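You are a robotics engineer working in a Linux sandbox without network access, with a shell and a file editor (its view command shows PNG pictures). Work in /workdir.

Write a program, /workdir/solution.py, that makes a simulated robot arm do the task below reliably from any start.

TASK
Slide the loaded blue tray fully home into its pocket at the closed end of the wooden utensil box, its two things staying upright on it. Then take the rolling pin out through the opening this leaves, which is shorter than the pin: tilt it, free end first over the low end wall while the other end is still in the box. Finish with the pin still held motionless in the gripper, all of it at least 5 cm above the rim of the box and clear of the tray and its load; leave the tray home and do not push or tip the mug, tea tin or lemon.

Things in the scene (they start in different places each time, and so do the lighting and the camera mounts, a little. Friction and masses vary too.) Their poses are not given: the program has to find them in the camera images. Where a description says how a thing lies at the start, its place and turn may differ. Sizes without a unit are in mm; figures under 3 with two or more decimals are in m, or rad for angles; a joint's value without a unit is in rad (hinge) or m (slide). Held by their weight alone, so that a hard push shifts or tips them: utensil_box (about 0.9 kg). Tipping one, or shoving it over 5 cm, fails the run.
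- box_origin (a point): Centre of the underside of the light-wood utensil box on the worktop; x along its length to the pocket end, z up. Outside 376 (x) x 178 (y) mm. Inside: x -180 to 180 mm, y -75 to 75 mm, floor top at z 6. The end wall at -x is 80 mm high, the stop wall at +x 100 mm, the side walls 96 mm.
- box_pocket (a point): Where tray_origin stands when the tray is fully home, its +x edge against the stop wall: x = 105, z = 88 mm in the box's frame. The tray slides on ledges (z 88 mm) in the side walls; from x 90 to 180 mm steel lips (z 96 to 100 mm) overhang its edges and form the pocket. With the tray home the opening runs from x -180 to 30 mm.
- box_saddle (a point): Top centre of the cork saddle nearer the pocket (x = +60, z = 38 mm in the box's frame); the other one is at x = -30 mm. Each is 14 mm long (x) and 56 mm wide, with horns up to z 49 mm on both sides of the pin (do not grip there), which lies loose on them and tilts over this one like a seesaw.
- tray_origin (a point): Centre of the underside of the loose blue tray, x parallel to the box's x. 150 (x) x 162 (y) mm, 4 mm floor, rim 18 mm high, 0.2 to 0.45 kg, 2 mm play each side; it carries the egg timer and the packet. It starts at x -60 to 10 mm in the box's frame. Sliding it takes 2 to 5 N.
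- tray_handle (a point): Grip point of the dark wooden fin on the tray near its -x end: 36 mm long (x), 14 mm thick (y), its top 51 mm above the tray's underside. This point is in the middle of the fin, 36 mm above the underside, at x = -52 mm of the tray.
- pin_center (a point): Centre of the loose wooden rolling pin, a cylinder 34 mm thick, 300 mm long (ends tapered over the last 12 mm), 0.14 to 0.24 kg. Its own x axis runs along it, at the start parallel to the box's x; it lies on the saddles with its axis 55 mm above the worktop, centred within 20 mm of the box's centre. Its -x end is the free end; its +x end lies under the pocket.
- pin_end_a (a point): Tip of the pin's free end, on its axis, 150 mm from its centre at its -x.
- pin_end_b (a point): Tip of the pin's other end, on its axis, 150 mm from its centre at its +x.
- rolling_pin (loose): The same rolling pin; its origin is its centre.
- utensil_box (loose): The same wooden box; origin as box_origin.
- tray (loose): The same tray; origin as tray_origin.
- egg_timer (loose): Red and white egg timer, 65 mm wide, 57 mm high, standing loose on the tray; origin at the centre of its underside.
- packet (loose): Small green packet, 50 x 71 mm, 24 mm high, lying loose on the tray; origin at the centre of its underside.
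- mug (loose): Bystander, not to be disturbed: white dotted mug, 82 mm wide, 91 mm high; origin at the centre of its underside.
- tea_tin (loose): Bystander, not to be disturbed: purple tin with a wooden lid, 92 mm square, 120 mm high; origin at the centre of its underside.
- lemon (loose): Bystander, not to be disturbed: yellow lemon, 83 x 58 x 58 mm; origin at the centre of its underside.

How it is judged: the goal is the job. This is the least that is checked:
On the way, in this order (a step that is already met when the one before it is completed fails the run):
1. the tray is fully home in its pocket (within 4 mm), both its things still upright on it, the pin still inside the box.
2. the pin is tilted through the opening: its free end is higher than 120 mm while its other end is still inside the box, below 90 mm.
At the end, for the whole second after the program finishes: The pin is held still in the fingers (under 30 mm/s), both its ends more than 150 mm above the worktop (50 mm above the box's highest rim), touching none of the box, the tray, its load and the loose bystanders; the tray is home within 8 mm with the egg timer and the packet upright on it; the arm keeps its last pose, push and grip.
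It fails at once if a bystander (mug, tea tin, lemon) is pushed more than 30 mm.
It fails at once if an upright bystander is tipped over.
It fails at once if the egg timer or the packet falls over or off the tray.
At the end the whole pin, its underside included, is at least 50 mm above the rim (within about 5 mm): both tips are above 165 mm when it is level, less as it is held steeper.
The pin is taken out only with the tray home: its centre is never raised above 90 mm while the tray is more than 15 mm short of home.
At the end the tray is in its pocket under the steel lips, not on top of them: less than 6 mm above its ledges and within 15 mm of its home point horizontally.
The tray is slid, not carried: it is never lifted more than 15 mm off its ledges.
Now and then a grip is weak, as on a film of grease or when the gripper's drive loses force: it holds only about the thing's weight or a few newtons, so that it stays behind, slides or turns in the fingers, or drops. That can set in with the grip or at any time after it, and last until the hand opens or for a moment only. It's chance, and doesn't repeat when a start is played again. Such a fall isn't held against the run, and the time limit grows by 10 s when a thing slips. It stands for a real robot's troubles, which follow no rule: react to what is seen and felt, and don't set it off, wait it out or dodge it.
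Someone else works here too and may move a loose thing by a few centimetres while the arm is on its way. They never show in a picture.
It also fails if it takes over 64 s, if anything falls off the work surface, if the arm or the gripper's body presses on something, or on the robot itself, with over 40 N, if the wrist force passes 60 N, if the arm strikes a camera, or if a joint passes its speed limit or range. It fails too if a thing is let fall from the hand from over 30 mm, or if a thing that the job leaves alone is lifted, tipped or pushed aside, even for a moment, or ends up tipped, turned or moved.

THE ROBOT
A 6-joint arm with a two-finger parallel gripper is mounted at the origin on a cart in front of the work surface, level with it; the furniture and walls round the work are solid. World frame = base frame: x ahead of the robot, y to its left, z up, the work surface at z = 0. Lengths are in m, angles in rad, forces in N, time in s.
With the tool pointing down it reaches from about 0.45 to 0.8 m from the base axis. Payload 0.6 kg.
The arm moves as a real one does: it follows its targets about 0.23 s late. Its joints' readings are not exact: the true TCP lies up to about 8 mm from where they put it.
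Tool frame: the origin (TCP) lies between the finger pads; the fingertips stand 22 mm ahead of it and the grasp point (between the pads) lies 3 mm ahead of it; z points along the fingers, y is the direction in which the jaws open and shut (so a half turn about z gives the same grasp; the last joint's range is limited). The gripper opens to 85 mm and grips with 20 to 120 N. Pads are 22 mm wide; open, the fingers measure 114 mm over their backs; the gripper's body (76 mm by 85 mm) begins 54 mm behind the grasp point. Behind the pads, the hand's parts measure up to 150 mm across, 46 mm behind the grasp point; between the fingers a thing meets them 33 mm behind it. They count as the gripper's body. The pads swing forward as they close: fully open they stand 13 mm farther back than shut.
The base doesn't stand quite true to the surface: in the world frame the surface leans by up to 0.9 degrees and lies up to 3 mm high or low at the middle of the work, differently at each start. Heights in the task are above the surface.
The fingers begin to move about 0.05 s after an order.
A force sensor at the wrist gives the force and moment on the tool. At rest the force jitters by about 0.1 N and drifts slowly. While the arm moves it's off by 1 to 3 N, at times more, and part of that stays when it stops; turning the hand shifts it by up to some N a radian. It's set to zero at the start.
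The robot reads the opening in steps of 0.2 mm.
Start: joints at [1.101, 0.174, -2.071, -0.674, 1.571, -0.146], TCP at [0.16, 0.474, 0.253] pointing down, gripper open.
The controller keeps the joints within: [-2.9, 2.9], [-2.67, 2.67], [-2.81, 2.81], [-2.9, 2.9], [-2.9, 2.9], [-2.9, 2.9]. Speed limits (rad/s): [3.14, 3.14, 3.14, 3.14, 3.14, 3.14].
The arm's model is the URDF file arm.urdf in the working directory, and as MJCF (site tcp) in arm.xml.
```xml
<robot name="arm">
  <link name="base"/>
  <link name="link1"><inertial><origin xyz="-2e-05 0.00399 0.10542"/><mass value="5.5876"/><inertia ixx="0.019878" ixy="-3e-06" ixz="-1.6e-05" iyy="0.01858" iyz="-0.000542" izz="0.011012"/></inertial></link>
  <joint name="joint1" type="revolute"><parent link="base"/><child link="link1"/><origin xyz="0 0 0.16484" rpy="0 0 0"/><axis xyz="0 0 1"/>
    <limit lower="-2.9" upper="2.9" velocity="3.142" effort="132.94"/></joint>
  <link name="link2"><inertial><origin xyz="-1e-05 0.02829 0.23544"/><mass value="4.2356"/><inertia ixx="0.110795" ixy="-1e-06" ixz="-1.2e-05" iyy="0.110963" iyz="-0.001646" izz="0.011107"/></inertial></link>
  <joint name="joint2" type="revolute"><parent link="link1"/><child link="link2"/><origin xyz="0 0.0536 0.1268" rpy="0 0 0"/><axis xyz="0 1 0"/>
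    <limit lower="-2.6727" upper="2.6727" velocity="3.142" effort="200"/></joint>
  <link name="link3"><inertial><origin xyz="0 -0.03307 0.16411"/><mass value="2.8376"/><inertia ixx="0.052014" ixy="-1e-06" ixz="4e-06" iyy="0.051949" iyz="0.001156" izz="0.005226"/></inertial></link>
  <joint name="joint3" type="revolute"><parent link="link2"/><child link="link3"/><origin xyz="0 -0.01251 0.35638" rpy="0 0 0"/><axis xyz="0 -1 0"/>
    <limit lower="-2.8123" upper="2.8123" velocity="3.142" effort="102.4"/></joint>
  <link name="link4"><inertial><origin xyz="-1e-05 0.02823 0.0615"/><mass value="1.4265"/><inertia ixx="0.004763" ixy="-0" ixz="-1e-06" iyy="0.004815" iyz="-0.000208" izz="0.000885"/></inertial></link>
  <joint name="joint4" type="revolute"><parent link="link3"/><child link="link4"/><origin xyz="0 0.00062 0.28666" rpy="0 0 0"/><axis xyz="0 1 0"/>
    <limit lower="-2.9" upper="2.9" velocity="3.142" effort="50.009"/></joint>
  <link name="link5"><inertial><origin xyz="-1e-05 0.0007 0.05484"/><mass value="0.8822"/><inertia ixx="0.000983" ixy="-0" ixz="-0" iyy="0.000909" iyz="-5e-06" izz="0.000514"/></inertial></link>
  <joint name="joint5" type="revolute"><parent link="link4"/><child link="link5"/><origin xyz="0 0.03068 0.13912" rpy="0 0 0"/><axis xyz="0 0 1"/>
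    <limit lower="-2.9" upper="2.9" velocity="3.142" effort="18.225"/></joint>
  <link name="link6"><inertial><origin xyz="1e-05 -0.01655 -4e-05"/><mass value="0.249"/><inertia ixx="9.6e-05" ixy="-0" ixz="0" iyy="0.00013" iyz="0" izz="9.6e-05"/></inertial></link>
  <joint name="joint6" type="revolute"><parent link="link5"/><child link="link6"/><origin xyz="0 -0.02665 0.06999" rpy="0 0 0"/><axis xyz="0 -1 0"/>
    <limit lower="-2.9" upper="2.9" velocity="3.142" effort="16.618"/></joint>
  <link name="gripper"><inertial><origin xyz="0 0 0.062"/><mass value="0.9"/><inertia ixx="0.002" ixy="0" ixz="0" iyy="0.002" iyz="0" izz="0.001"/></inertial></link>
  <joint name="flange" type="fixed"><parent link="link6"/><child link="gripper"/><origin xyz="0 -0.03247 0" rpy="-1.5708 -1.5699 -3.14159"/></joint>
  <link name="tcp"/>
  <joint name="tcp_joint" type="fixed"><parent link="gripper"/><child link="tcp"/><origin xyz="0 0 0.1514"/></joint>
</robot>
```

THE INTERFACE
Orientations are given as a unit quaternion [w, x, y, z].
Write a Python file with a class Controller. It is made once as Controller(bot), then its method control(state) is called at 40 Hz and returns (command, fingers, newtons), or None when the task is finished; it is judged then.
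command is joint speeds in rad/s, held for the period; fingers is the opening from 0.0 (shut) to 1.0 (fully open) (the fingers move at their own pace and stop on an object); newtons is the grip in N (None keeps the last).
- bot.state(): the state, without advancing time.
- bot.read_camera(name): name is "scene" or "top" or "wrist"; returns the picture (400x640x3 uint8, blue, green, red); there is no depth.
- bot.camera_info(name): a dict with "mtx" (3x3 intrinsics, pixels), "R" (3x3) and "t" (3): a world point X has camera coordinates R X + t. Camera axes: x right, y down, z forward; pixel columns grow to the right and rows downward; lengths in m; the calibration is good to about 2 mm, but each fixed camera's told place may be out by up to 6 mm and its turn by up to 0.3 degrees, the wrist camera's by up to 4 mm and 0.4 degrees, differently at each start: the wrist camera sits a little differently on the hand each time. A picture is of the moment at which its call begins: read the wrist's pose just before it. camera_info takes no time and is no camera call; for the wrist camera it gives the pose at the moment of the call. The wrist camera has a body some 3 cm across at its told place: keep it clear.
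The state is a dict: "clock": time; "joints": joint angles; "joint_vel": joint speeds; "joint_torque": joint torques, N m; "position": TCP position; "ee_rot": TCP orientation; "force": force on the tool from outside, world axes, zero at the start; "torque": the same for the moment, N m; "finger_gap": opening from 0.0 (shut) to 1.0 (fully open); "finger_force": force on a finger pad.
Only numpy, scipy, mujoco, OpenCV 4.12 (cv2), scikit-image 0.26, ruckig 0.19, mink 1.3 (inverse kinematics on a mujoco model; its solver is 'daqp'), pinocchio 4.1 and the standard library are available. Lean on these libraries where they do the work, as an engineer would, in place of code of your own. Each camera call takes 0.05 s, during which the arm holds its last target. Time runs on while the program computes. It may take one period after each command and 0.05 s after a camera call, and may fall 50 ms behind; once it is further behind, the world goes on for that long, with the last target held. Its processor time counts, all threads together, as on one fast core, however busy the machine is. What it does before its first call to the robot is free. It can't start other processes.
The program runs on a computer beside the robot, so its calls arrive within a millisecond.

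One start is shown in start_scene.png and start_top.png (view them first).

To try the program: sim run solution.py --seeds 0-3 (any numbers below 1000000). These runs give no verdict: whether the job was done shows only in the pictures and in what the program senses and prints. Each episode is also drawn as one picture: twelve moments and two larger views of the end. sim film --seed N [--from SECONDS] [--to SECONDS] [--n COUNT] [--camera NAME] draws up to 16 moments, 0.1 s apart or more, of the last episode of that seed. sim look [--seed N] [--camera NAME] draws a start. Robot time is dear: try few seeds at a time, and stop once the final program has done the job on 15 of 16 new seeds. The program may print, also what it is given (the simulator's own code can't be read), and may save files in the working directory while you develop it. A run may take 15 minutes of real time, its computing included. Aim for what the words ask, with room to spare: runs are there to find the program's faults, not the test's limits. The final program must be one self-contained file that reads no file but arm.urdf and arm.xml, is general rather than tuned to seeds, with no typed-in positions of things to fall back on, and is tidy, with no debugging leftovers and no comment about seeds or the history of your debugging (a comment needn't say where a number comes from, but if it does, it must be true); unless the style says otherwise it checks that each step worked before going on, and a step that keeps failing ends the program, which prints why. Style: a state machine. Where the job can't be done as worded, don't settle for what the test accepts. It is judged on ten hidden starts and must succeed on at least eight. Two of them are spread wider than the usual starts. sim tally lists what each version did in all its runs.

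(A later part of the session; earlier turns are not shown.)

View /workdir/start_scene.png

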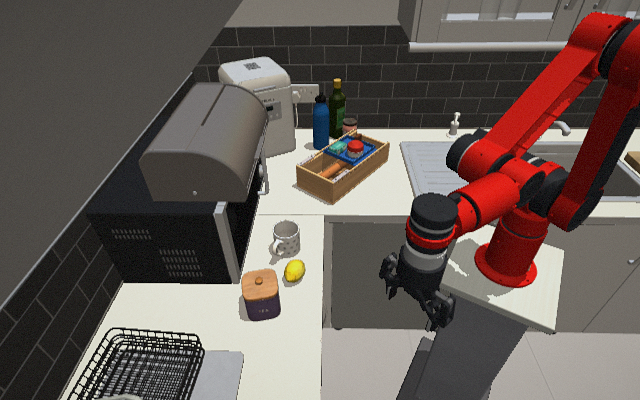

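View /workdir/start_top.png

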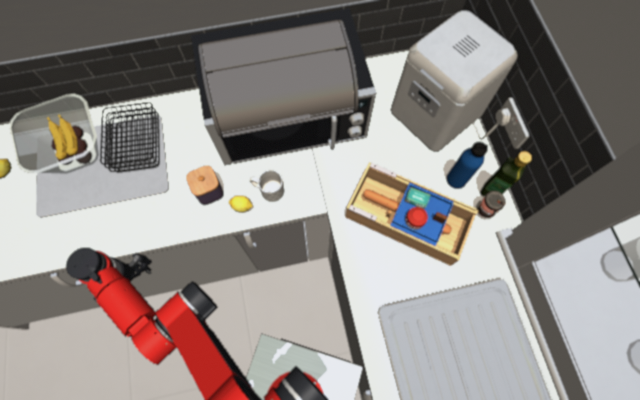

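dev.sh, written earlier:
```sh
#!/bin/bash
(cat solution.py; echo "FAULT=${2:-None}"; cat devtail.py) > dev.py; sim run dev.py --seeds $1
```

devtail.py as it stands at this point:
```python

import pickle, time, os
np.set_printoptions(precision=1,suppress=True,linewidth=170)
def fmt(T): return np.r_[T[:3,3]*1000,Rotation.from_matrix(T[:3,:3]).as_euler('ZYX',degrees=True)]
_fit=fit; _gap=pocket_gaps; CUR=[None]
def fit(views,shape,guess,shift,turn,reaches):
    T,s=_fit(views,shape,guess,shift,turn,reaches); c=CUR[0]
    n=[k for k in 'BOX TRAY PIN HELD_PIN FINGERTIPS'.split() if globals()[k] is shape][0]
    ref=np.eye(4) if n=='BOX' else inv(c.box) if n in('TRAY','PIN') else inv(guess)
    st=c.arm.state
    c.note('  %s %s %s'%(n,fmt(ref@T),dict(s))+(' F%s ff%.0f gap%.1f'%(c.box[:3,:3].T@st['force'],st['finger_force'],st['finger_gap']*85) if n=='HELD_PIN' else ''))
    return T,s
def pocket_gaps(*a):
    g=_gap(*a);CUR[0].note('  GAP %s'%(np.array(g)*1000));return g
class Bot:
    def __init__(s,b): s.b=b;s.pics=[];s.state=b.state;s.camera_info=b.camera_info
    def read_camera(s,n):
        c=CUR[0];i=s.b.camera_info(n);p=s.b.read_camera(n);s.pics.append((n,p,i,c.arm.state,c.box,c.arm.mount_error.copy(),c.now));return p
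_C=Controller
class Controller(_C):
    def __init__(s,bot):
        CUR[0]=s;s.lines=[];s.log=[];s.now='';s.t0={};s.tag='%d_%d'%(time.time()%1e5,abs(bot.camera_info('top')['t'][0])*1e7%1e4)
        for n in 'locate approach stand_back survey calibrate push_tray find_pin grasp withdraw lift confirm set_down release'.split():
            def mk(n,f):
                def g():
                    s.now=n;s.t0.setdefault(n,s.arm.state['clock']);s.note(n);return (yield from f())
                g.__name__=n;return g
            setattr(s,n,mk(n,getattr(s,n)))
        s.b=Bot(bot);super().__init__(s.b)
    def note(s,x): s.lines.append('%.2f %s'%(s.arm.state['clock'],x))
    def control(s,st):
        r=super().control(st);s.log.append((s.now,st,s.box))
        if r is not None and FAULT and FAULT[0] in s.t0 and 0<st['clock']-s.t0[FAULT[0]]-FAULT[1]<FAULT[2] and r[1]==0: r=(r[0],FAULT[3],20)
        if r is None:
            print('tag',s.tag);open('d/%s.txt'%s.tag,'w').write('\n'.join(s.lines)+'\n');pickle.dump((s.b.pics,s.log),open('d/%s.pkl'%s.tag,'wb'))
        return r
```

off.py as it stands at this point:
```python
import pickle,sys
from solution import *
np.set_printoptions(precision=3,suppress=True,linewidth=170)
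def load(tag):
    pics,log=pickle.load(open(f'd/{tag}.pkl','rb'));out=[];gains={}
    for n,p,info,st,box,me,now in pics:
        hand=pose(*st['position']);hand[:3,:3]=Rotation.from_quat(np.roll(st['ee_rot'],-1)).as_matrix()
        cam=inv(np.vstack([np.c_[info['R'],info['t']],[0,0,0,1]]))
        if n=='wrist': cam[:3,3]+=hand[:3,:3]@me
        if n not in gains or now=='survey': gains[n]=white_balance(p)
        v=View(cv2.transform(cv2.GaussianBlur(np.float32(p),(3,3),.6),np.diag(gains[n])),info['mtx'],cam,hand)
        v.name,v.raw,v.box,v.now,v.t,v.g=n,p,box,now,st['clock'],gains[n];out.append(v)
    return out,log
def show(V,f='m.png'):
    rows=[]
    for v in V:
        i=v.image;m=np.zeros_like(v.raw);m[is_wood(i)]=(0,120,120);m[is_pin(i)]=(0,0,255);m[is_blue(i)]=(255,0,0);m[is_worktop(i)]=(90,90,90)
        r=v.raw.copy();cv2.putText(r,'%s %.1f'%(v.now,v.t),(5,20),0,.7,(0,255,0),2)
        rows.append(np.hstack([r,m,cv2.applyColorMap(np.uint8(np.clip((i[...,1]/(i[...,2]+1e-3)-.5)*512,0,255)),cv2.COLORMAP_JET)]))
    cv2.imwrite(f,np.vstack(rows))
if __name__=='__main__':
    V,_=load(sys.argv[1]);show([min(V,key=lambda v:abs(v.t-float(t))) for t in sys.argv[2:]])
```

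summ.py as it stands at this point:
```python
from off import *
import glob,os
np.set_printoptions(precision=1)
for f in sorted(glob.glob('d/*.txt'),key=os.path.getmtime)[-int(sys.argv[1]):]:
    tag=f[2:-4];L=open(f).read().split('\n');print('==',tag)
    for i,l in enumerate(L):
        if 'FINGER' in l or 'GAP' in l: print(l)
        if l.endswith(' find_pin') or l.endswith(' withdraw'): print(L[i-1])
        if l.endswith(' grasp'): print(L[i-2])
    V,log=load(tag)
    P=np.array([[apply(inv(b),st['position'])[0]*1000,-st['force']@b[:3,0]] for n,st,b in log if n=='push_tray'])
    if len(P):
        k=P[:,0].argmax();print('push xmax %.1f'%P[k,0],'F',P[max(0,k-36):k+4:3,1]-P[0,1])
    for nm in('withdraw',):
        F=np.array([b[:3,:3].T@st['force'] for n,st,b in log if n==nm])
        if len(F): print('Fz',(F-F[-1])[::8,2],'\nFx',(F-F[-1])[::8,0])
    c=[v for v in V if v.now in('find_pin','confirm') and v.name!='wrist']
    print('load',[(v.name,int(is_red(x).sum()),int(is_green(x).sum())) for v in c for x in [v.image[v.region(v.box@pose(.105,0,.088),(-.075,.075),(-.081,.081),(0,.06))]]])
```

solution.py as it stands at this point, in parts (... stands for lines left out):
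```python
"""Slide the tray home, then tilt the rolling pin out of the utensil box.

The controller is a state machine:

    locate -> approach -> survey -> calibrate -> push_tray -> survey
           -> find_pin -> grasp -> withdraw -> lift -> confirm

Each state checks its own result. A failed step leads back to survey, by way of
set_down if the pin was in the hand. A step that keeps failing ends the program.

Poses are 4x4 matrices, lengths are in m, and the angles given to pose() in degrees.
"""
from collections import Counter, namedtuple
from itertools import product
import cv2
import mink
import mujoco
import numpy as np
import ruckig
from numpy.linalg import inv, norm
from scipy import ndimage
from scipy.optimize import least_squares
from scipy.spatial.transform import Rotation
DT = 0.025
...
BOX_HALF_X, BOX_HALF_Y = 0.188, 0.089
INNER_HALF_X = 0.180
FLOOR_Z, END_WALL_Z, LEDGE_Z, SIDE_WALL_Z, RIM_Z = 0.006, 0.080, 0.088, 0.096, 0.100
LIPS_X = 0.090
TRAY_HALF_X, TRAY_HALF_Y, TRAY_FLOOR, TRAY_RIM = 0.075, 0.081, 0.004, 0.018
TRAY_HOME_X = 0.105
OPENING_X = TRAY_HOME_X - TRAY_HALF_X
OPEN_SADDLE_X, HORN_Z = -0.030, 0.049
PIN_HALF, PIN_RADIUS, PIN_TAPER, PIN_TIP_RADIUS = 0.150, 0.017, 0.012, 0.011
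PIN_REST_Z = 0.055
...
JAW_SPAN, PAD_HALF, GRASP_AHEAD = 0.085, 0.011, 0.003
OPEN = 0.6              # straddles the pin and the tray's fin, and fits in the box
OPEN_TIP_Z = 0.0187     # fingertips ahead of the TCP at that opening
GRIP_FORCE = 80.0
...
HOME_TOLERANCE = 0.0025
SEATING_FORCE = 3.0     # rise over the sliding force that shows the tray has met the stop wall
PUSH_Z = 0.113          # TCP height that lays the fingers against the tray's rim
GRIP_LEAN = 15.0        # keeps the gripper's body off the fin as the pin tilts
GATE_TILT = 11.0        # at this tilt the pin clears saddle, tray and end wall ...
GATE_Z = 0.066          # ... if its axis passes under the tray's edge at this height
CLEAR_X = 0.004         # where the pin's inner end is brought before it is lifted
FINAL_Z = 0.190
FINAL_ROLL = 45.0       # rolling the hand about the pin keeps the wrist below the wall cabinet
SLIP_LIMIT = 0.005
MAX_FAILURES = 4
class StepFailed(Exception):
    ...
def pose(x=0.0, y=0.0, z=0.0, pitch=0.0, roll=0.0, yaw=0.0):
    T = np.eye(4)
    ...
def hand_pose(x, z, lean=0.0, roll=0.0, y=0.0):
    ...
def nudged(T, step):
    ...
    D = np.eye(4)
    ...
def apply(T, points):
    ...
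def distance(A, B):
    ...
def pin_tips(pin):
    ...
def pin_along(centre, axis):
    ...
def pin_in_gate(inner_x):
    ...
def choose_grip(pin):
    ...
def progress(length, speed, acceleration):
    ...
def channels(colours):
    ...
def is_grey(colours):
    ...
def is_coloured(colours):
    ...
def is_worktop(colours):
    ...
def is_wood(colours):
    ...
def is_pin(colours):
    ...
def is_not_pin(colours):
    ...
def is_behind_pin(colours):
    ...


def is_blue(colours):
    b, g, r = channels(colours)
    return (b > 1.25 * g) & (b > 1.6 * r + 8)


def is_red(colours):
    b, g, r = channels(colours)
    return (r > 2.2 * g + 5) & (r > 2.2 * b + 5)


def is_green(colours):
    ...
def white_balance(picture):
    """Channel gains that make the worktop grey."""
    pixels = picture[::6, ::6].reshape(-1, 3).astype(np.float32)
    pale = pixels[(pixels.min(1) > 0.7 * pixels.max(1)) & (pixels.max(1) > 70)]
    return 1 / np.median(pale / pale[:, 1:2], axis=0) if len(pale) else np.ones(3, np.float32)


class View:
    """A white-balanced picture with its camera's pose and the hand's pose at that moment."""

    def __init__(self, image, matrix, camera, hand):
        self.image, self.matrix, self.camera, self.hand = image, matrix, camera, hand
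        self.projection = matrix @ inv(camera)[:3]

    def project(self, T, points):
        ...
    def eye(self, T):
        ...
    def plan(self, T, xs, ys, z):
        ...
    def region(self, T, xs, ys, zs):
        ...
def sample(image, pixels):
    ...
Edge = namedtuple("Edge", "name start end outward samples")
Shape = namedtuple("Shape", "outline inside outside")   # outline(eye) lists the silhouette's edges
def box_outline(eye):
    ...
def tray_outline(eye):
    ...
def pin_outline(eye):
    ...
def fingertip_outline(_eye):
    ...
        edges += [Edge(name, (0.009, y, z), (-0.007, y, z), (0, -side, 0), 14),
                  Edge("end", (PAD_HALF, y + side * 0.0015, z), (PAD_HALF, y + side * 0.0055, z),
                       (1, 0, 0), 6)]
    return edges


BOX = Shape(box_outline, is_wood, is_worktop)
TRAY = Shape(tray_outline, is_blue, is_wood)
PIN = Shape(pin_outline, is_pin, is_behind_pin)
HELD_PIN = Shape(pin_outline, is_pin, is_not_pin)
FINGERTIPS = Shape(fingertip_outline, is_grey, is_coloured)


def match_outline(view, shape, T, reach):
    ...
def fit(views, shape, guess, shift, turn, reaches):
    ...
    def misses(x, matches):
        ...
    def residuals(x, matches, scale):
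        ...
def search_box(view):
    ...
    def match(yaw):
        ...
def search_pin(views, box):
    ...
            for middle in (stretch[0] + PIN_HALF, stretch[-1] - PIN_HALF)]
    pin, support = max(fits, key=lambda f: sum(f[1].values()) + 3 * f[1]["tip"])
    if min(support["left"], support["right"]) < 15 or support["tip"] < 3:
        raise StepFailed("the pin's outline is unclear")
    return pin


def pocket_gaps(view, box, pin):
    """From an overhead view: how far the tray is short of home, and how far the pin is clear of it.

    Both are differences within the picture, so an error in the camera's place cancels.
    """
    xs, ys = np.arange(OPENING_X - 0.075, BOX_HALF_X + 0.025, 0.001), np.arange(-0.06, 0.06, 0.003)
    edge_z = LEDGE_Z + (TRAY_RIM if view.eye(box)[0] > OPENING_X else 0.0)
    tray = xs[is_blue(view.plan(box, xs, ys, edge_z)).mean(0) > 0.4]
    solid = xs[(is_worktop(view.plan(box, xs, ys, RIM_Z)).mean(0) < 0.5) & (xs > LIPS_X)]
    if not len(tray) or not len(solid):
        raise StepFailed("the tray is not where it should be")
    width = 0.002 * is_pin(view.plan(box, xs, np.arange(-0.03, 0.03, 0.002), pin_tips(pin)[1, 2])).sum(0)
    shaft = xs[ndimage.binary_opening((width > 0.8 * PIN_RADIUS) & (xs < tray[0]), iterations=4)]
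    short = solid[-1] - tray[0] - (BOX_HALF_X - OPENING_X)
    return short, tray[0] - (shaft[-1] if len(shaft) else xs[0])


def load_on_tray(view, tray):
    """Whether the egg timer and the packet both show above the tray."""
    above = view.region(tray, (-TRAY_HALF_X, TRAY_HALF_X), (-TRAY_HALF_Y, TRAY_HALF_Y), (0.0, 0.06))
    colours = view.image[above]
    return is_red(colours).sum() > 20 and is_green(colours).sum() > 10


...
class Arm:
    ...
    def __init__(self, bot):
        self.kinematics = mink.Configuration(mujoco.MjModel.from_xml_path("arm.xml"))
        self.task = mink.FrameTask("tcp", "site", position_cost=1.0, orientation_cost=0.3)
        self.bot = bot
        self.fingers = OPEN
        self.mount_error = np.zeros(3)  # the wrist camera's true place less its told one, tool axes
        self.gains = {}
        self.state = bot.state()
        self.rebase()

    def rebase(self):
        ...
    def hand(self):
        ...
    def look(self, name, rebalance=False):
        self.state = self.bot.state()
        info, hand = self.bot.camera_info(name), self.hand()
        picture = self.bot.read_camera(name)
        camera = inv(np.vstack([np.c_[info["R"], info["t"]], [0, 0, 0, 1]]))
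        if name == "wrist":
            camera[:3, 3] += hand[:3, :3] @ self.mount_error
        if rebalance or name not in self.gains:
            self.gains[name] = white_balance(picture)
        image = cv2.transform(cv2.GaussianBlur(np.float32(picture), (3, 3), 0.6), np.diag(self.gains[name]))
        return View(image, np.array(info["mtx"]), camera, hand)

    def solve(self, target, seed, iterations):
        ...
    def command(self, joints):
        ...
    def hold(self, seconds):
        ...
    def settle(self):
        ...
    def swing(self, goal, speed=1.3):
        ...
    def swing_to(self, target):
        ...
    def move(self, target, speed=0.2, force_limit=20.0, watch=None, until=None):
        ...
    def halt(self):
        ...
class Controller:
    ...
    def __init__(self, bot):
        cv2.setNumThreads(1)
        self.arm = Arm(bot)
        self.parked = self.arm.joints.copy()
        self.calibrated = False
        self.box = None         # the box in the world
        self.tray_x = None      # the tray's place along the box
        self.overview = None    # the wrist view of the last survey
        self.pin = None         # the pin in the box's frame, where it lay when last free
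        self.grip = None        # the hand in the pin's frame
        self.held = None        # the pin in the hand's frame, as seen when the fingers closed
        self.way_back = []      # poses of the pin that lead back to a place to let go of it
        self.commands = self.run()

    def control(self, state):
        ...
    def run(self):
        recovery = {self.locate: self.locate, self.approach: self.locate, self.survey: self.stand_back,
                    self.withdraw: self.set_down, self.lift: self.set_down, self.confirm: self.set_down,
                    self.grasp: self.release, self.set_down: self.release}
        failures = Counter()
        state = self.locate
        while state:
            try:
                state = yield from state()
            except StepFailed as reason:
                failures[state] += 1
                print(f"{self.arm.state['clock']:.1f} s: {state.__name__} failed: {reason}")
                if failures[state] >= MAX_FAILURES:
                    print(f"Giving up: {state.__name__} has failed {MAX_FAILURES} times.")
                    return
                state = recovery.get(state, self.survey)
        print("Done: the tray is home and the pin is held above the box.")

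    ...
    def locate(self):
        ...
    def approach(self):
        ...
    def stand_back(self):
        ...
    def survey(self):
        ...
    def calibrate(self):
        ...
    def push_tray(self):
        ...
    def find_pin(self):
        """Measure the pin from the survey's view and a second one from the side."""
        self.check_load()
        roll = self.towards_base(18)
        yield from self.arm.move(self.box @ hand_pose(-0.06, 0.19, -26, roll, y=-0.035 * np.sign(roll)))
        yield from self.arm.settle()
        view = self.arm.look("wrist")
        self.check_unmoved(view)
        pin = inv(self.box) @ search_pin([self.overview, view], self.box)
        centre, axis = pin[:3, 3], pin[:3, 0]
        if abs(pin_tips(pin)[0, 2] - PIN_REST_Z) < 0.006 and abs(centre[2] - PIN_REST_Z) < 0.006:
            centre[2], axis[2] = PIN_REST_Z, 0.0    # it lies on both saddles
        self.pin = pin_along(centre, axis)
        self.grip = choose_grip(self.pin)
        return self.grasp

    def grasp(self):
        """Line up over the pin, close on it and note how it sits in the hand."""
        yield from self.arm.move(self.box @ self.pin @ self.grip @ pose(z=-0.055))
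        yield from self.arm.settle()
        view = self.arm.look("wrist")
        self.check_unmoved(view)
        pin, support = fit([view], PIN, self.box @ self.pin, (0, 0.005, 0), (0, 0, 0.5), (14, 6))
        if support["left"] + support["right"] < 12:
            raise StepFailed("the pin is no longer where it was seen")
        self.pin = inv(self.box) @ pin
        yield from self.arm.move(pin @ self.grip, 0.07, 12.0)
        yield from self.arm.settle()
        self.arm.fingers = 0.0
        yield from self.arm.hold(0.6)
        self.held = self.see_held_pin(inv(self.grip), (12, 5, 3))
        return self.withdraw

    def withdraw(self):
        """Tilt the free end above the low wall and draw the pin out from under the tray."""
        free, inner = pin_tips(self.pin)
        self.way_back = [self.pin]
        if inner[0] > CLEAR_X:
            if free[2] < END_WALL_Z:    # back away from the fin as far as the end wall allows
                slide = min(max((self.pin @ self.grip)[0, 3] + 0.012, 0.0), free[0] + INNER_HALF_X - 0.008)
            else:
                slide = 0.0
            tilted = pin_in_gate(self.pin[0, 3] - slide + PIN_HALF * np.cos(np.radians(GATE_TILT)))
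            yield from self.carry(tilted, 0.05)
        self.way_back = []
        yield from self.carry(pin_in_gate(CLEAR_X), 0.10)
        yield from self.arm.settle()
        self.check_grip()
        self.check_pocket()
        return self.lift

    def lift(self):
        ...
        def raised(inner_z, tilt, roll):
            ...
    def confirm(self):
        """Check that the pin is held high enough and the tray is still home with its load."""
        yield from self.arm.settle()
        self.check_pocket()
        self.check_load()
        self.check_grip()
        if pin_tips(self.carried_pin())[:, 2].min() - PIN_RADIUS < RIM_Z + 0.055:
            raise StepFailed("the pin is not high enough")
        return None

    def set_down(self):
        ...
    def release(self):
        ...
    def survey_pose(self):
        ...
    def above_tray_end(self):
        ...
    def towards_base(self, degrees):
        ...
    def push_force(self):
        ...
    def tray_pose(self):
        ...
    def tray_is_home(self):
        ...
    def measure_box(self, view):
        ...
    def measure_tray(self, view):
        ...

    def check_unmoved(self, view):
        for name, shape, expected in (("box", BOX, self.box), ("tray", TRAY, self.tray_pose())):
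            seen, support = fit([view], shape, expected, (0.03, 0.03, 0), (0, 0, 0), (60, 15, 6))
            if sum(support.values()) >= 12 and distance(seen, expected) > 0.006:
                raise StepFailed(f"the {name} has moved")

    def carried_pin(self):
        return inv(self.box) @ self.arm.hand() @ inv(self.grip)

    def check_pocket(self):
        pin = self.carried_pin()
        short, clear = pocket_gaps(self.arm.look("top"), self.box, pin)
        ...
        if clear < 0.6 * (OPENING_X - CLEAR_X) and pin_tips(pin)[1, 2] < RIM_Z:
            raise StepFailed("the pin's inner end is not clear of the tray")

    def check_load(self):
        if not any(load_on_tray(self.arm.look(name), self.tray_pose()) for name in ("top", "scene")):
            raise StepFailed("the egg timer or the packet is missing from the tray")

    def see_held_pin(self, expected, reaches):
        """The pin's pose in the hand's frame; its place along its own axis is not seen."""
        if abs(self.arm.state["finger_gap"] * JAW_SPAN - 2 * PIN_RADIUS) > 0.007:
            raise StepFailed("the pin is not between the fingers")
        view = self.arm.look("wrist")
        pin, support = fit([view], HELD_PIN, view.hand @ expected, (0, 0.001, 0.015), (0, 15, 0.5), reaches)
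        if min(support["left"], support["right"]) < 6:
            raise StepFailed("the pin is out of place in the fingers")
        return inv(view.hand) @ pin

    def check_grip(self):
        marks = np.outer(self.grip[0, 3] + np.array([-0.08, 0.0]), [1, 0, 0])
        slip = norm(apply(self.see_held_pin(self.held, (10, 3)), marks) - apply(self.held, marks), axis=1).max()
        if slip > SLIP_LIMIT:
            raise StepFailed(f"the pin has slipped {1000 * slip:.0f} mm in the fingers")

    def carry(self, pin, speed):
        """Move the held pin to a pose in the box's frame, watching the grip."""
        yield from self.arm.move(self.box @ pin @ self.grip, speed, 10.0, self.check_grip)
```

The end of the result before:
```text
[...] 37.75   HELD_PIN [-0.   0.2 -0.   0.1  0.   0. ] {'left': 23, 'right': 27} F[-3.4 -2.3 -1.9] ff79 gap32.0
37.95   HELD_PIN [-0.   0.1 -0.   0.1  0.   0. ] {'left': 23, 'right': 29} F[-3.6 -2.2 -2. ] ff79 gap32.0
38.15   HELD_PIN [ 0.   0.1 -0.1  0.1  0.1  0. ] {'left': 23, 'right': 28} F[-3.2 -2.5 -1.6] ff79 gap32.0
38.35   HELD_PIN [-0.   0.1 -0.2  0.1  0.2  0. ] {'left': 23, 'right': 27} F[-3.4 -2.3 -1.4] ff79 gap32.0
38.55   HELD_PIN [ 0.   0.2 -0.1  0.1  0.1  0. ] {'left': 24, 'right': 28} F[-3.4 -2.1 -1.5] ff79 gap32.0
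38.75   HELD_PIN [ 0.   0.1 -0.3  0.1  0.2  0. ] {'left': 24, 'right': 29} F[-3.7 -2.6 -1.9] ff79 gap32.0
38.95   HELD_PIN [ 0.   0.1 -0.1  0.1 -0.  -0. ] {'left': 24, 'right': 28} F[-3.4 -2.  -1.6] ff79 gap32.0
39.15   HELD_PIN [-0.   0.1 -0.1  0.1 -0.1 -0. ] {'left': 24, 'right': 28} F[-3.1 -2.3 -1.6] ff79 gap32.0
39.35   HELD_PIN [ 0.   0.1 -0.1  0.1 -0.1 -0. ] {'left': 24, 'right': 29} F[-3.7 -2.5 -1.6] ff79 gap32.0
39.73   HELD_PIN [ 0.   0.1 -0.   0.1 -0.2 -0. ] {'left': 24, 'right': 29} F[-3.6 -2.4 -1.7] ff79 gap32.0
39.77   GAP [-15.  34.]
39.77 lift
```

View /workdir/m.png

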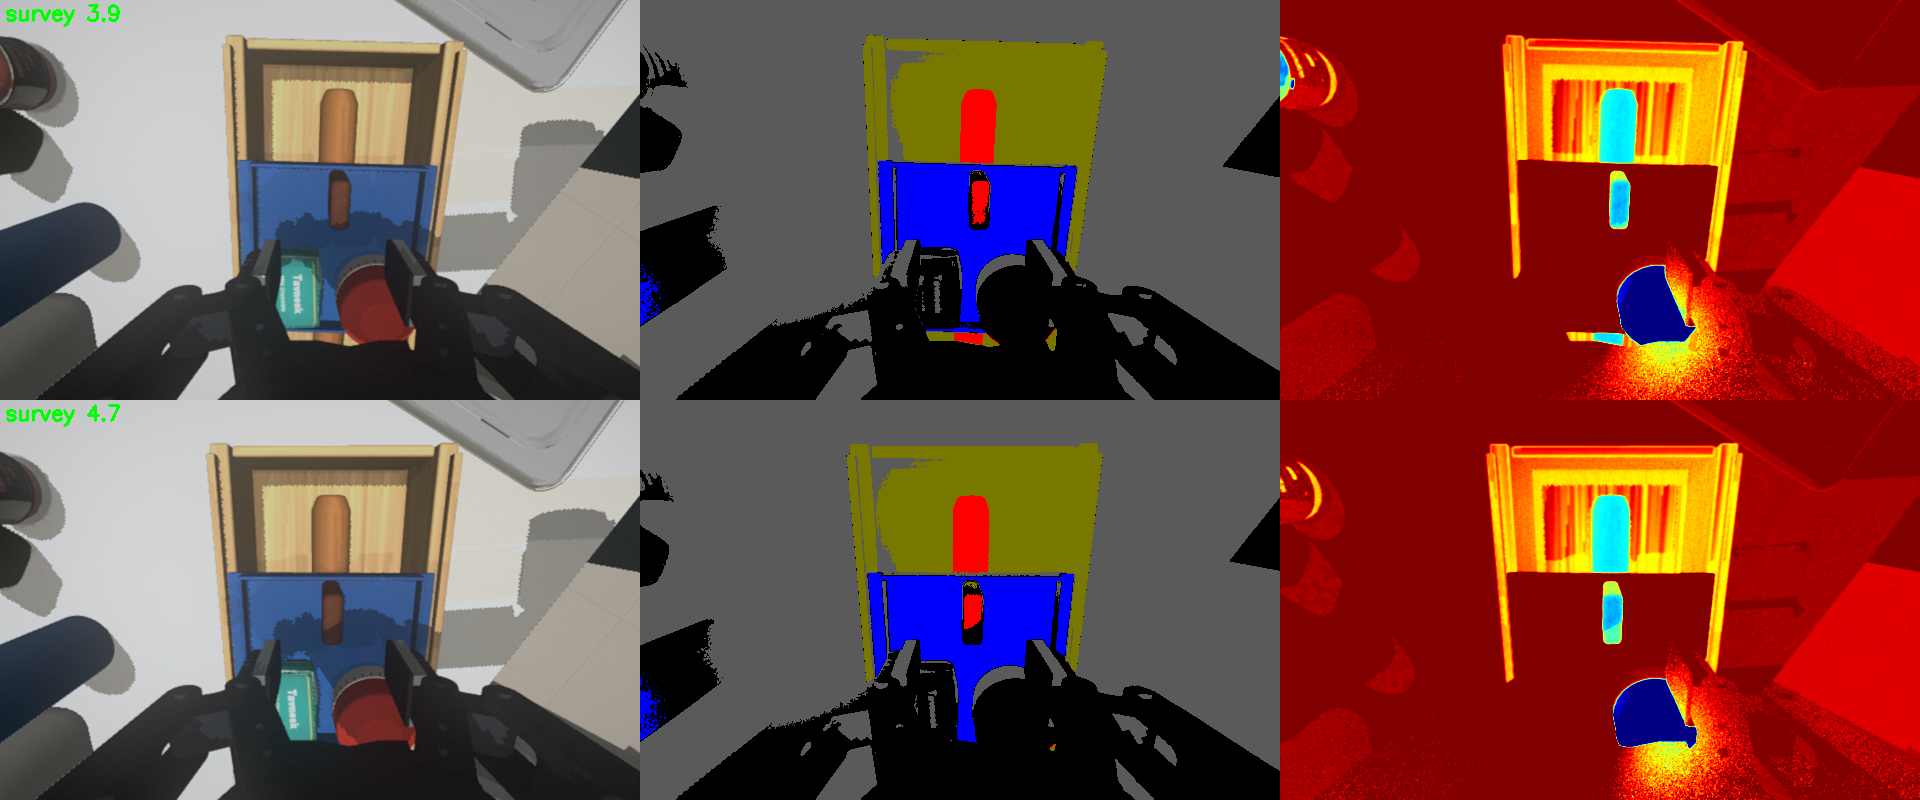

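```bash
cd /workdir; cat > t6.py <<'E'
from off import *
rows=[]
for tag in ['15989468','15989442','15616287','14527751']:
    V,_=load(tag);v=[v for v in V if v.name=='wrist'][0];f=np.float32(v.raw)
    d=cv2.erode(cv2.blur(f.min(2),(3,3)),np.ones((5,5)))
    for s in (15,30,60):
        B=cv2.GaussianBlur(f,(0,0),s);print(tag,s,np.percentile((cv2.blur(f,(3,3))/B).min(2),[.1,.5,2]))
    rows.append(np.hstack([np.uint8(np.clip(f*4,0,255)),np.uint8(np.clip(V[0].raw*2.,0,255))]))
    for v in V:
        if v.name=='top' and v.now!='locate':
            print(v.now,np.array(pocket_gaps(v,v.box,pin_in_gate(CLEAR_X)))*1000)
cv2.imwrite('m.png',np.vstack(rows[:3]))
E
python3 t6.py; for s in 14 16 20 11; do sim look --seed $s --camera wrist; done; python3 -c "
import cv2,numpy as np,glob,os
I=[cv2.imread(f) for f in sorted(glob.glob('pics/look*'),key=os.path.getmtime)[-4:-1]]
cv2.imwrite('m.png',np.hstack([cv2.imread('m.png'),np.vstack(I)]))"
```

View /workdir/m.png

```text
15989468 15 [0.382 0.429 0.482]
15989468 30 [0.323 0.365 0.423]
15989468 60 [0.258 0.275 0.335]
15989442 15 [0.164 0.224 0.298]
15989442 30 [0.125 0.161 0.228]
15989442 60 [0.099 0.109 0.17 ]
find_pin [-15.   6.]
find_pin [-15.   6.]
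find_pin [-15.   6.]
withdraw [-15.  34.]
confirm [-15.  83.]
confirm [-15.  83.]
15616287 15 [0.131 0.187 0.265]
15616287 30 [0.096 0.119 0.214]
15616287 60 [0.083 0.096 0.157]
find_pin [-13.   5.]
withdraw [-15.  32.]
confirm [-15.  81.]
14527751 15 [0.165 0.233 0.307]
14527751 30 [0.139 0.177 0.239]
14527751 60 [0.126 0.14  0.181]
find_pin [-4.  3.]
find_pin [-4.  3.]
find_pin [-4.  3.]
find_pin [-4.  3.]
picture: /workdir/pics/look_21.png
picture: /workdir/pics/look_22.png
picture: /workdir/pics/look_23.png
picture: /workdir/pics/look_24.png
```

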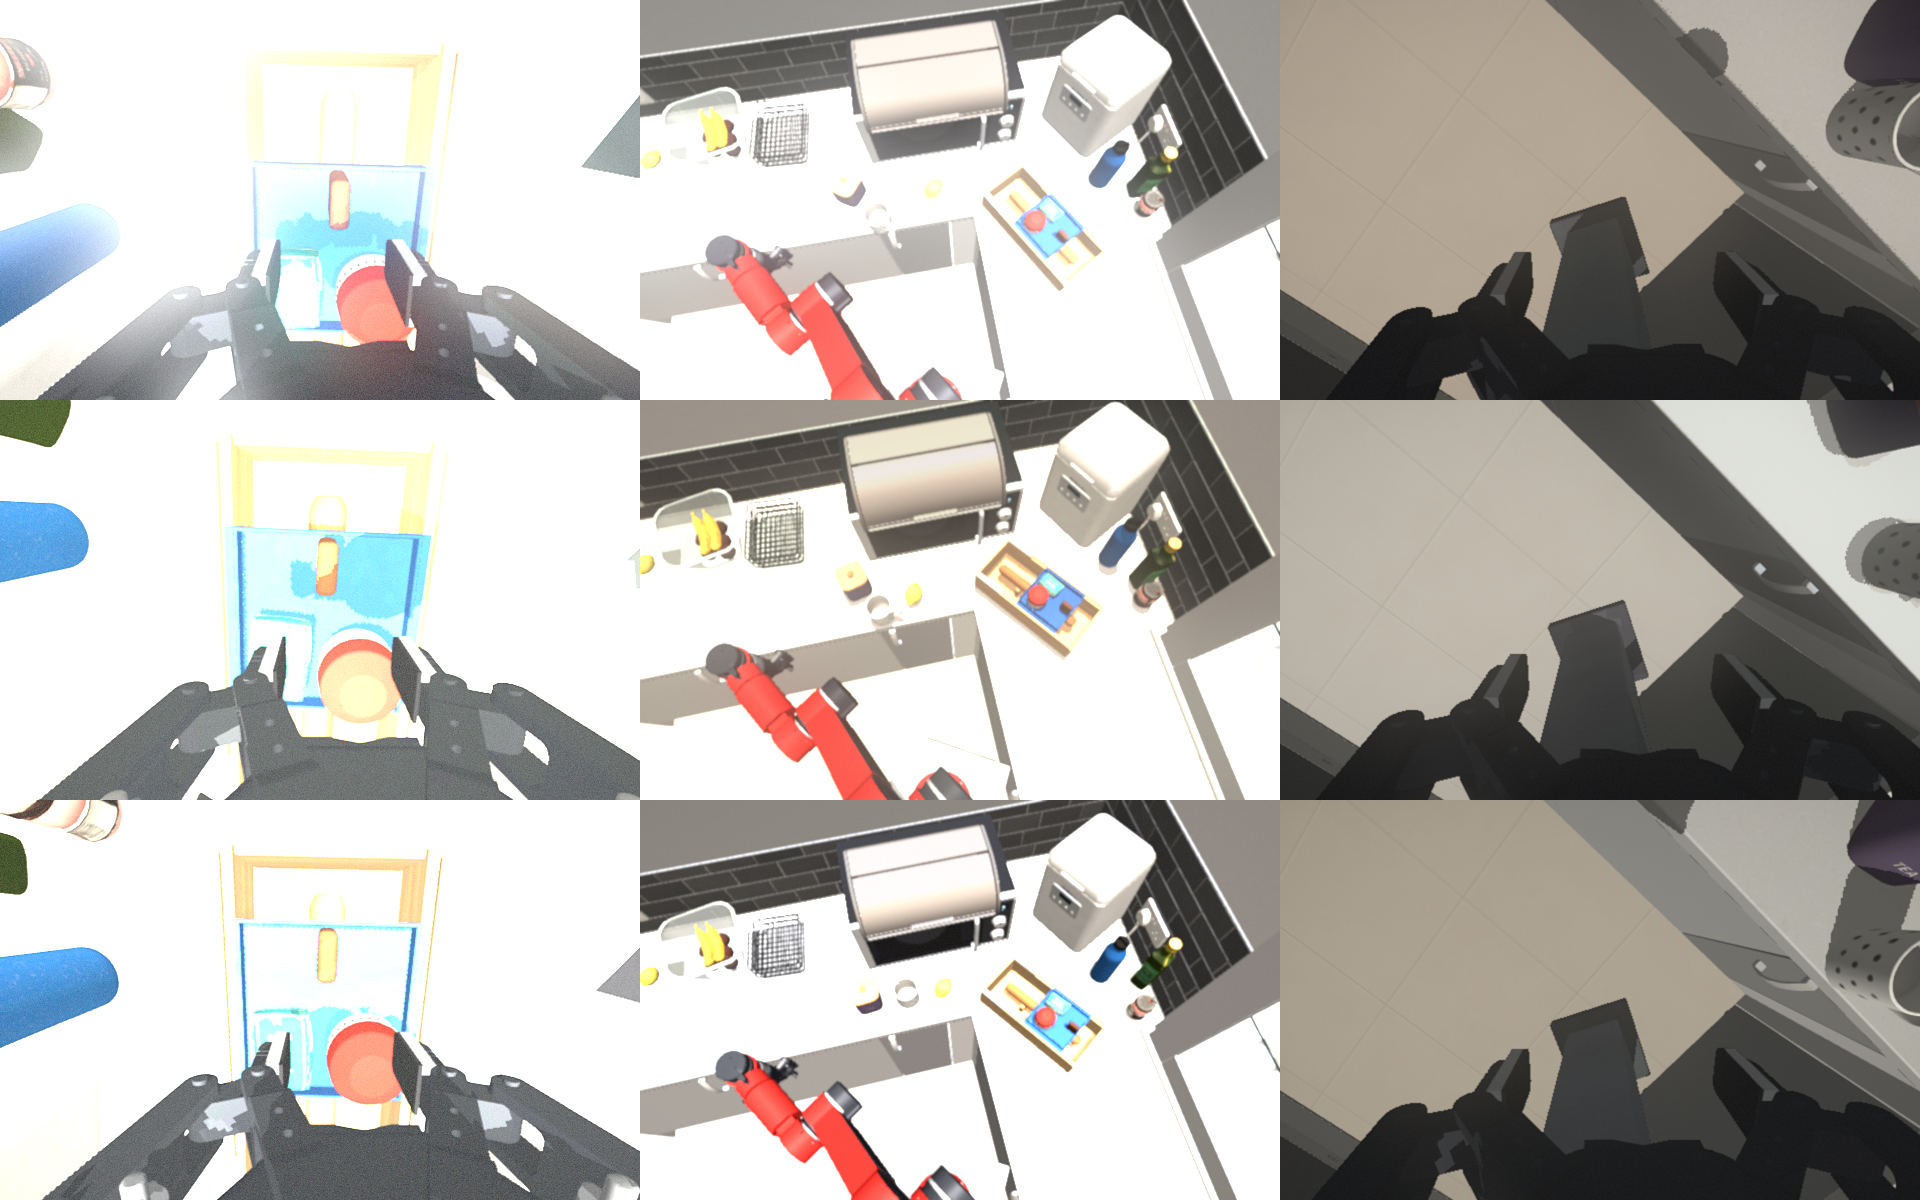

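```bash
cd /workdir; cat > ed.py <<'E'
s=open('solution.py').read()
def rep(a,b):
    global s
    assert s.count(a)==1,a
    s=s.replace(a,b)
def cut(a,b,new):
    global s
    i=s.index(a);j=s.index(b,i);s=s[:i]+new+s[j:]
def save(): open('solution.py','w').write(s)
E
python3 - <<'E'
from ed import *
rep('''def is_red(colours)''','''def is_cool(colours):
    return colours[..., 0] > colours[..., 2]


def is_red(colours)''')
rep("TRAY = Shape(tray_outline, is_blue, is_wood)","TRAY = Shape(tray_outline, is_bluish, is_wood)")
rep('''def is_cool(colours):
    return colours[..., 0] > colours[..., 2]''','''def is_bluish(colours):
    b, _, r = channels(colours)
    return b > 1.2 * r + 4''')
rep('''class View:''','''def veil(image):
    """The wide blur that a hazy lens lays over the picture."""
    small = cv2.resize(image, None, fx=1 / 8, fy=1 / 8, interpolation=cv2.INTER_AREA)
    return cv2.resize(cv2.GaussianBlur(small, (0, 0), 3.5), image.shape[1::-1])


def haze_share(image):
    """How much veil there is, judged from how far it lifts the picture's darkest parts."""
    darkness = (cv2.blur(image, (3, 3)) / (veil(image) + 1))[::3, ::3].min(2)
    return float(np.clip(np.percentile(darkness, 0.5) - 0.17, 0.0, 0.4))


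class View:''')
cut("        if rebalance or name not in self.gains","        return View(",'''        image = cv2.GaussianBlur(np.float32(picture), (3, 3), 0.6)
        if rebalance or name not in self.balance:
            self.balance[name] = white_balance(picture), haze_share(image)
        gains, haze = self.balance[name]
        image = cv2.transform(cv2.scaleAdd(veil(image), -haze, image), np.diag(gains) / (1 - haze))
''')
rep("self.gains = {}","self.balance = {}               # channel gains and haze, by camera")
rep('''        self.check_unmoved(view)
        pin = inv(self.box) @ search_pin''','''        self.check_unmoved(view)
        seen, _ = fit([view], BOX, self.box, (0.003, 0.003, 0.001), (0, 0, 0.3), (8, 3))
        view = View(view.image, view.matrix, self.box @ inv(seen) @ view.camera, view.hand)
        pin = inv(self.box) @ search_pin''')
rep('''from the survey's view and a second one from the side."""
        self.check_load()
''','''from the survey's view and a side view that is lined up on the box."""
        overhead = self.arm.look("top")
        self.check_load(overhead)
        self.home_edge = tray_edge(overhead, self.box)
''')
cut("def pocket_gaps","def load_on_tray",'''def tray_edge(view, box):
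    """Where along the box an overhead view shows the tray's edge at the pocket's mouth."""
    xs, ys = OPENING_X + np.arange(-0.06, 0.04, 0.001), np.arange(-0.06, 0.06, 0.003)
    z = LEDGE_Z + (TRAY_RIM if view.eye(box)[0] > OPENING_X else 0.0)
    tray = xs[is_blue(view.plan(box, xs, ys, z)).mean(0) > 0.4]
    if not len(tray):
        raise StepFailed("the tray is not where it should be")
    return tray[0]


def pin_inner_end(view, box, z, edge):
    """Where along the box an overhead view shows the pin to end, short of the tray's edge."""
    xs, ys = np.arange(edge - 0.08, edge, 0.001), np.arange(-0.03, 0.03, 0.002)
    width = 0.002 * is_pin(view.plan(box, xs, ys, z)).sum(0)
    shaft = xs[ndimage.binary_opening(width > 0.8 * PIN_RADIUS, iterations=4)]
    return shaft[-1] if len(shaft) else xs[0]


''')
cut("    def carried_pin(self)","    def see_held_pin",'''    def check_still_home(self, overhead):
        if tray_edge(overhead, self.box) < self.home_edge - 0.006:
            raise StepFailed("the tray has come out of its pocket")

    def check_load(self, overhead):
        tray = self.tray_pose()
        if not (load_on_tray(overhead, tray) or load_on_tray(self.arm.look("scene"), tray)):
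            raise StepFailed("the egg timer or the packet is missing from the tray")

    def grip_is_firm(self):
        return self.arm.state["finger_force"] > 0.4 * GRIP_FORCE

''')
rep('''        self.check_pocket()
        return self.lift''','''        overhead = self.arm.look("top")
        self.check_still_home(overhead)
        if pin_inner_end(overhead, self.box, GATE_Z, self.home_edge) > self.home_edge - 0.018:
            raise StepFailed("the pin's inner end is not clear of the tray")
        return self.lift''')
rep('''        self.check_pocket()
        self.check_load()
        self.check_grip()
        if pin_tips(self.carried_pin())[:, 2].min()''','''        overhead = self.arm.look("top")
        self.check_still_home(overhead)
        self.check_load(overhead)
        self.check_grip()
        tips = pin_tips(inv(self.box) @ self.arm.hand() @ inv(self.grip))
        if tips[:, 2].min()''')
rep('''        self.overview = None ''','''        self.home_edge = None   # where the overhead camera saw the tray's edge when it was home
        self.overview = None ''')
cut("        self.arm.fingers = 0.0\n","    def withdraw",'''        return self.close

    def close(self):
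        """Close the fingers, feel that they grip and note how the pin sits in the hand."""
        self.arm.fingers = 0.0
        yield from self.arm.hold(0.5)
        if not self.grip_is_firm():
            self.arm.fingers = OPEN
            yield from self.arm.hold(0.4)
            raise StepFailed("the grip is weak")
        return self.withdraw

''')
rep("Close the fingers, feel that they grip and note how the pin sits in the hand.","Close the fingers and feel that they grip.")
rep('''        self.way_back = [self.pin]
''','''        self.way_back = []
        self.held = self.see_held_pin(inv(self.grip), (12, 5, 3))
        self.way_back = [self.pin]
''')
rep("Line up over the pin, close on it and note how it sits in the hand.","Line up over the pin and bring the open fingers down around it.")
rep("self.grasp: self.release,","self.grasp: self.release, self.close: self.close,")
rep('''    def check_grip(self):
''','''    def check_grip(self):
        if not self.grip_is_firm():
            raise StepFailed("the grip has gone weak")
''')
rep("-> grasp -> withdraw","-> grasp -> close -> withdraw")
save()
d=open('devtail.py').read()
d=d.replace("pocket_gaps","pin_inner_end").replace("(np.array(g)*1000)","(np.array([a[3],tray_edge(*a[:2]),g])*1000)").replace("grasp withdraw","grasp close withdraw").replace("print('tag',s.tag)","print('tag',s.tag,{k:round(v[1],2) for k,v in s.arm.balance.items()})")
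open('devtail.py','w').write(d)
o=open('off.py').read()
o=o.replace("gains[n]=white_balance(p)","gains[n]=white_balance(p),haze_share(cv2.GaussianBlur(np.float32(p),(3,3),.6))\n        im=cv2.GaussianBlur(np.float32(p),(3,3),.6);g,h=gains[n]").replace("cv2.transform(cv2.GaussianBlur(np.float32(p),(3,3),.6),np.diag(gains[n]))","cv2.transform(im-h*veil(im),np.diag(g)/(1-h))")
open('off.py','w').write(o)
m=open('summ.py').read().replace(" or l.endswith(' withdraw'): print(L[i-1])",": print(L[i-1])\n        if l.endswith(' withdraw'): print(L[i+1])")
open('summ.py','w').write(m)
E
./dev.sh 14-16; python3 summ.py 3
```

```text
seed 14: stopped at 59.48 s: the program stopped with an error, or used up its computing time (59.48 s)
  peaks (forces smoothed over 0.04 s; joint_speed as a share of its limit): {'wrist_N': 4.74, 'joint_speed': 0.49}
  printed:
    Traceback (most recent call last):
      File "/workdir/dev.py", line 916, in control
        print('tag',s.tag,{k:round(v[1],2) for k,v in s.arm.balance.items()});open('d/%s.txt'%s.tag,'w').write('\n'.join(s.lines)+'\n');pickle.dump((s.b.pics,s.log),open('d/%s.pkl'%s.tag,'wb'))
                                                                                                                                        ~~~~~~~~~~~^^^^^^^^^^^^^^^^^^^^^^^^^^^^^^^^^^^^^^^^^^^^^^
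    OSError: [Errno 27] File too large
    21.0 s: lift failed: the pin has slipped 5 mm in the fingers
    33.9 s: lift failed: the pin has slipped 5 mm in the fingers
    46.5 s: lift failed: the pin has slipped 7 mm in the fingers
    59.4 s: lift failed: the pin has slipped 5 mm in the fingers
    Giving up: lift has failed 4 times.
    tag 16445_1088 {'top': 0.0, 'wrist': 0.08}
seed 15: ran (25.9 s)
  peaks (forces smoothed over 0.04 s; joint_speed as a share of its limit): {'wrist_N': 4.08, 'joint_speed': 0.41}
  printed:
    Done: the tray is home and the pin is held above the box.
    tag 16445_3192 {'top': 0.19, 'wrist': 0.19}
seed 16: ran (25.07 s)
  peaks (forces smoothed over 0.04 s; joint_speed as a share of its limit): {'wrist_N': 5.02, 'joint_speed': 0.41}
  printed:
    Done: the tray is home and the pin is held above the box.
    tag 16445_3939 {'top': 0.0, 'wrist': 0.0}
seed 14 drawn, picture: /workdir/pics/film_15_14.png
seed 15 drawn, picture: /workdir/pics/film_15_15.png
seed 16 drawn, picture: /workdir/pics/film_15_16.png
3 run
== 16445_3939
4.97   FINGERTIPS [-3.8 -0.8 -3.  -0.   0.   0. ] {'left': 12, 'end': 12, 'right': 11}
10.88   TRAY [106.5  -1.9  88.   -0.4   0.    0. ] {'end': 22, 'side': 5}
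12.43   PIN [ 6.6  0.1 55.2  0.   0.4  0. ] {'left': 58, 'right': 50, 'tip': 12}
16.02   HELD_PIN [-0.   0.5 -1.4  0.3  0.7  0. ] {'left': 22, 'right': 28} F[6.6 3.8 3.4] ff79 gap32.0
19.90   GAP [30. 30.  3.]
push xmax 20.3 F [0.1 0.2 0.6 0.7 0.7 0.7 0.8 0.6 0.6 2.  3.6 4.9 3.5 3.2]
Fz [ 4.5  6.   2.4  0.2  0.   0.4 -0.2  0.  -0.1  0.2 -0.1 -0.5 -0.1  0.4 -0.3] 
Fx [-0.6 -0.3  1.  -0.1  0.2  0.3  0.   0.1 -0.2 -0.5  0.4 -0.4 -1.  -0.1 -0.1]
load [('top', 260, 256), ('top', 260, 257)]
== 16445_3192
5.90   FINGERTIPS [-0.9 -3.9 -4.1  0.   0.  -0. ] {'left': 11, 'end': 12, 'right': 12}
11.78   TRAY [106.5   0.   88.   -0.5   0.    0. ] {'end': 24}
13.32   PIN [-4.5  0.2 55.9 -0.1  0.4  0. ] {'left': 59, 'right': 62, 'tip': 6}
16.95   HELD_PIN [ 0.   0.6 -2.2  0.2  1.2  0. ] {'left': 21, 'right': 27} F[-5.6  0.5  2. ] ff79 gap32.0
20.75   GAP [40. 41. 10.]
push xmax 20.0 F [1.  0.7 0.2 0.4 0.9 1.1 1.1 1.  1.1 2.  3.5 3.7 2.5 2.3]
Fz [ 3.9  5.7  1.4 -0.6  0.2  0.1 -0.2 -0.2 -0.3  0.1 -0.3 -0.2  0.2 -0.1  0.3] 
Fx [-0.5 -0.5  0.6  0.1  0.3  0.3  0.2  0.7  0.1  0.1  0.8  0.1 -0.1  0.4  0.3]
load [('top', 265, 285), ('top', 265, 285)]
== 16445_1088
5.00   FINGERTIPS [-3.2  0.7 -1.8  0.   0.  -0. ] {'left': 13, 'end': 12, 'right': 14}
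10.20   TRAY [106.5  -0.1  88.    0.1   0.   -0. ] {'end': 22, 'side': 4}
11.80   PIN [-9.9  0.1 55.7  0.   0.1  0. ] {'left': 51, 'right': 64, 'tip': 12}
15.40   HELD_PIN [ 0.   0.5 -1.1  0.1  0.2  0. ] {'left': 23, 'right': 28} F[0.8 0.2 2.3] ff79 gap32.0
19.15   GAP [43. 44. 12.]
25.40   TRAY [106.4  -0.3  88.    0.    0.    0. ] {'end': 21, 'side': 6}
27.00   PIN [-144.6   -0.1   88.2    0.1   14.5    0.1] {'left': 33, 'tip': 6, 'right': 57}
30.45   HELD_PIN [ 0.   0.8 -1.9  0.4  2.2  0. ] {'left': 13, 'right': 28} F[ 1.4 -0.1  1.7] ff79 gap32.0
31.40   GAP [44. 44. 15.]
38.62   TRAY [106.5  -0.2  88.    0.    0.    0. ] {'end': 21, 'side': 6}
40.23   PIN [-141.3    0.1   87.2   -0.1   14.7    0.2] {'left': 47, 'tip': 6, 'right': 62}
43.65   HELD_PIN [ 0.   0.9 -2.8  0.3  1.5  0. ] {'left': 11, 'right': 29} F[ 1.5 -0.6  1.6] ff79 gap32.0
44.62   GAP [44. 44. 13.]
50.90   TRAY [106.4  -0.3  88.    0.    0.    0. ] {'end': 21, 'side': 6}
52.50   PIN [-148.1    0.7   84.2   -0.7   11.    -0.1] {'left': 50, 'tip': 6, 'right': 56}
55.98   HELD_PIN [-0.   0.9  2.1 -0.7  1.2 -0. ] {'left': 9, 'right': 26} F[ 1.6 -0.1  1.7] ff79 gap32.1
56.98   GAP [44. 44. 17.]
Traceback (most recent call last):
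  File "/workdir/summ.py", line 11, in <module>
    V,log=load(tag)
          ~~~~^^^^^
  File "/workdir/off.py", line 5, in load
    pics,log=pickle.load(open(f'd/{tag}.pkl','rb'));out=[];gains={}
             ~~~~~~~~~~~^^^^^^^^^^^^^^^^^^^^^^^^^^^
_pickle.UnpicklingError: pickle data was truncated
```

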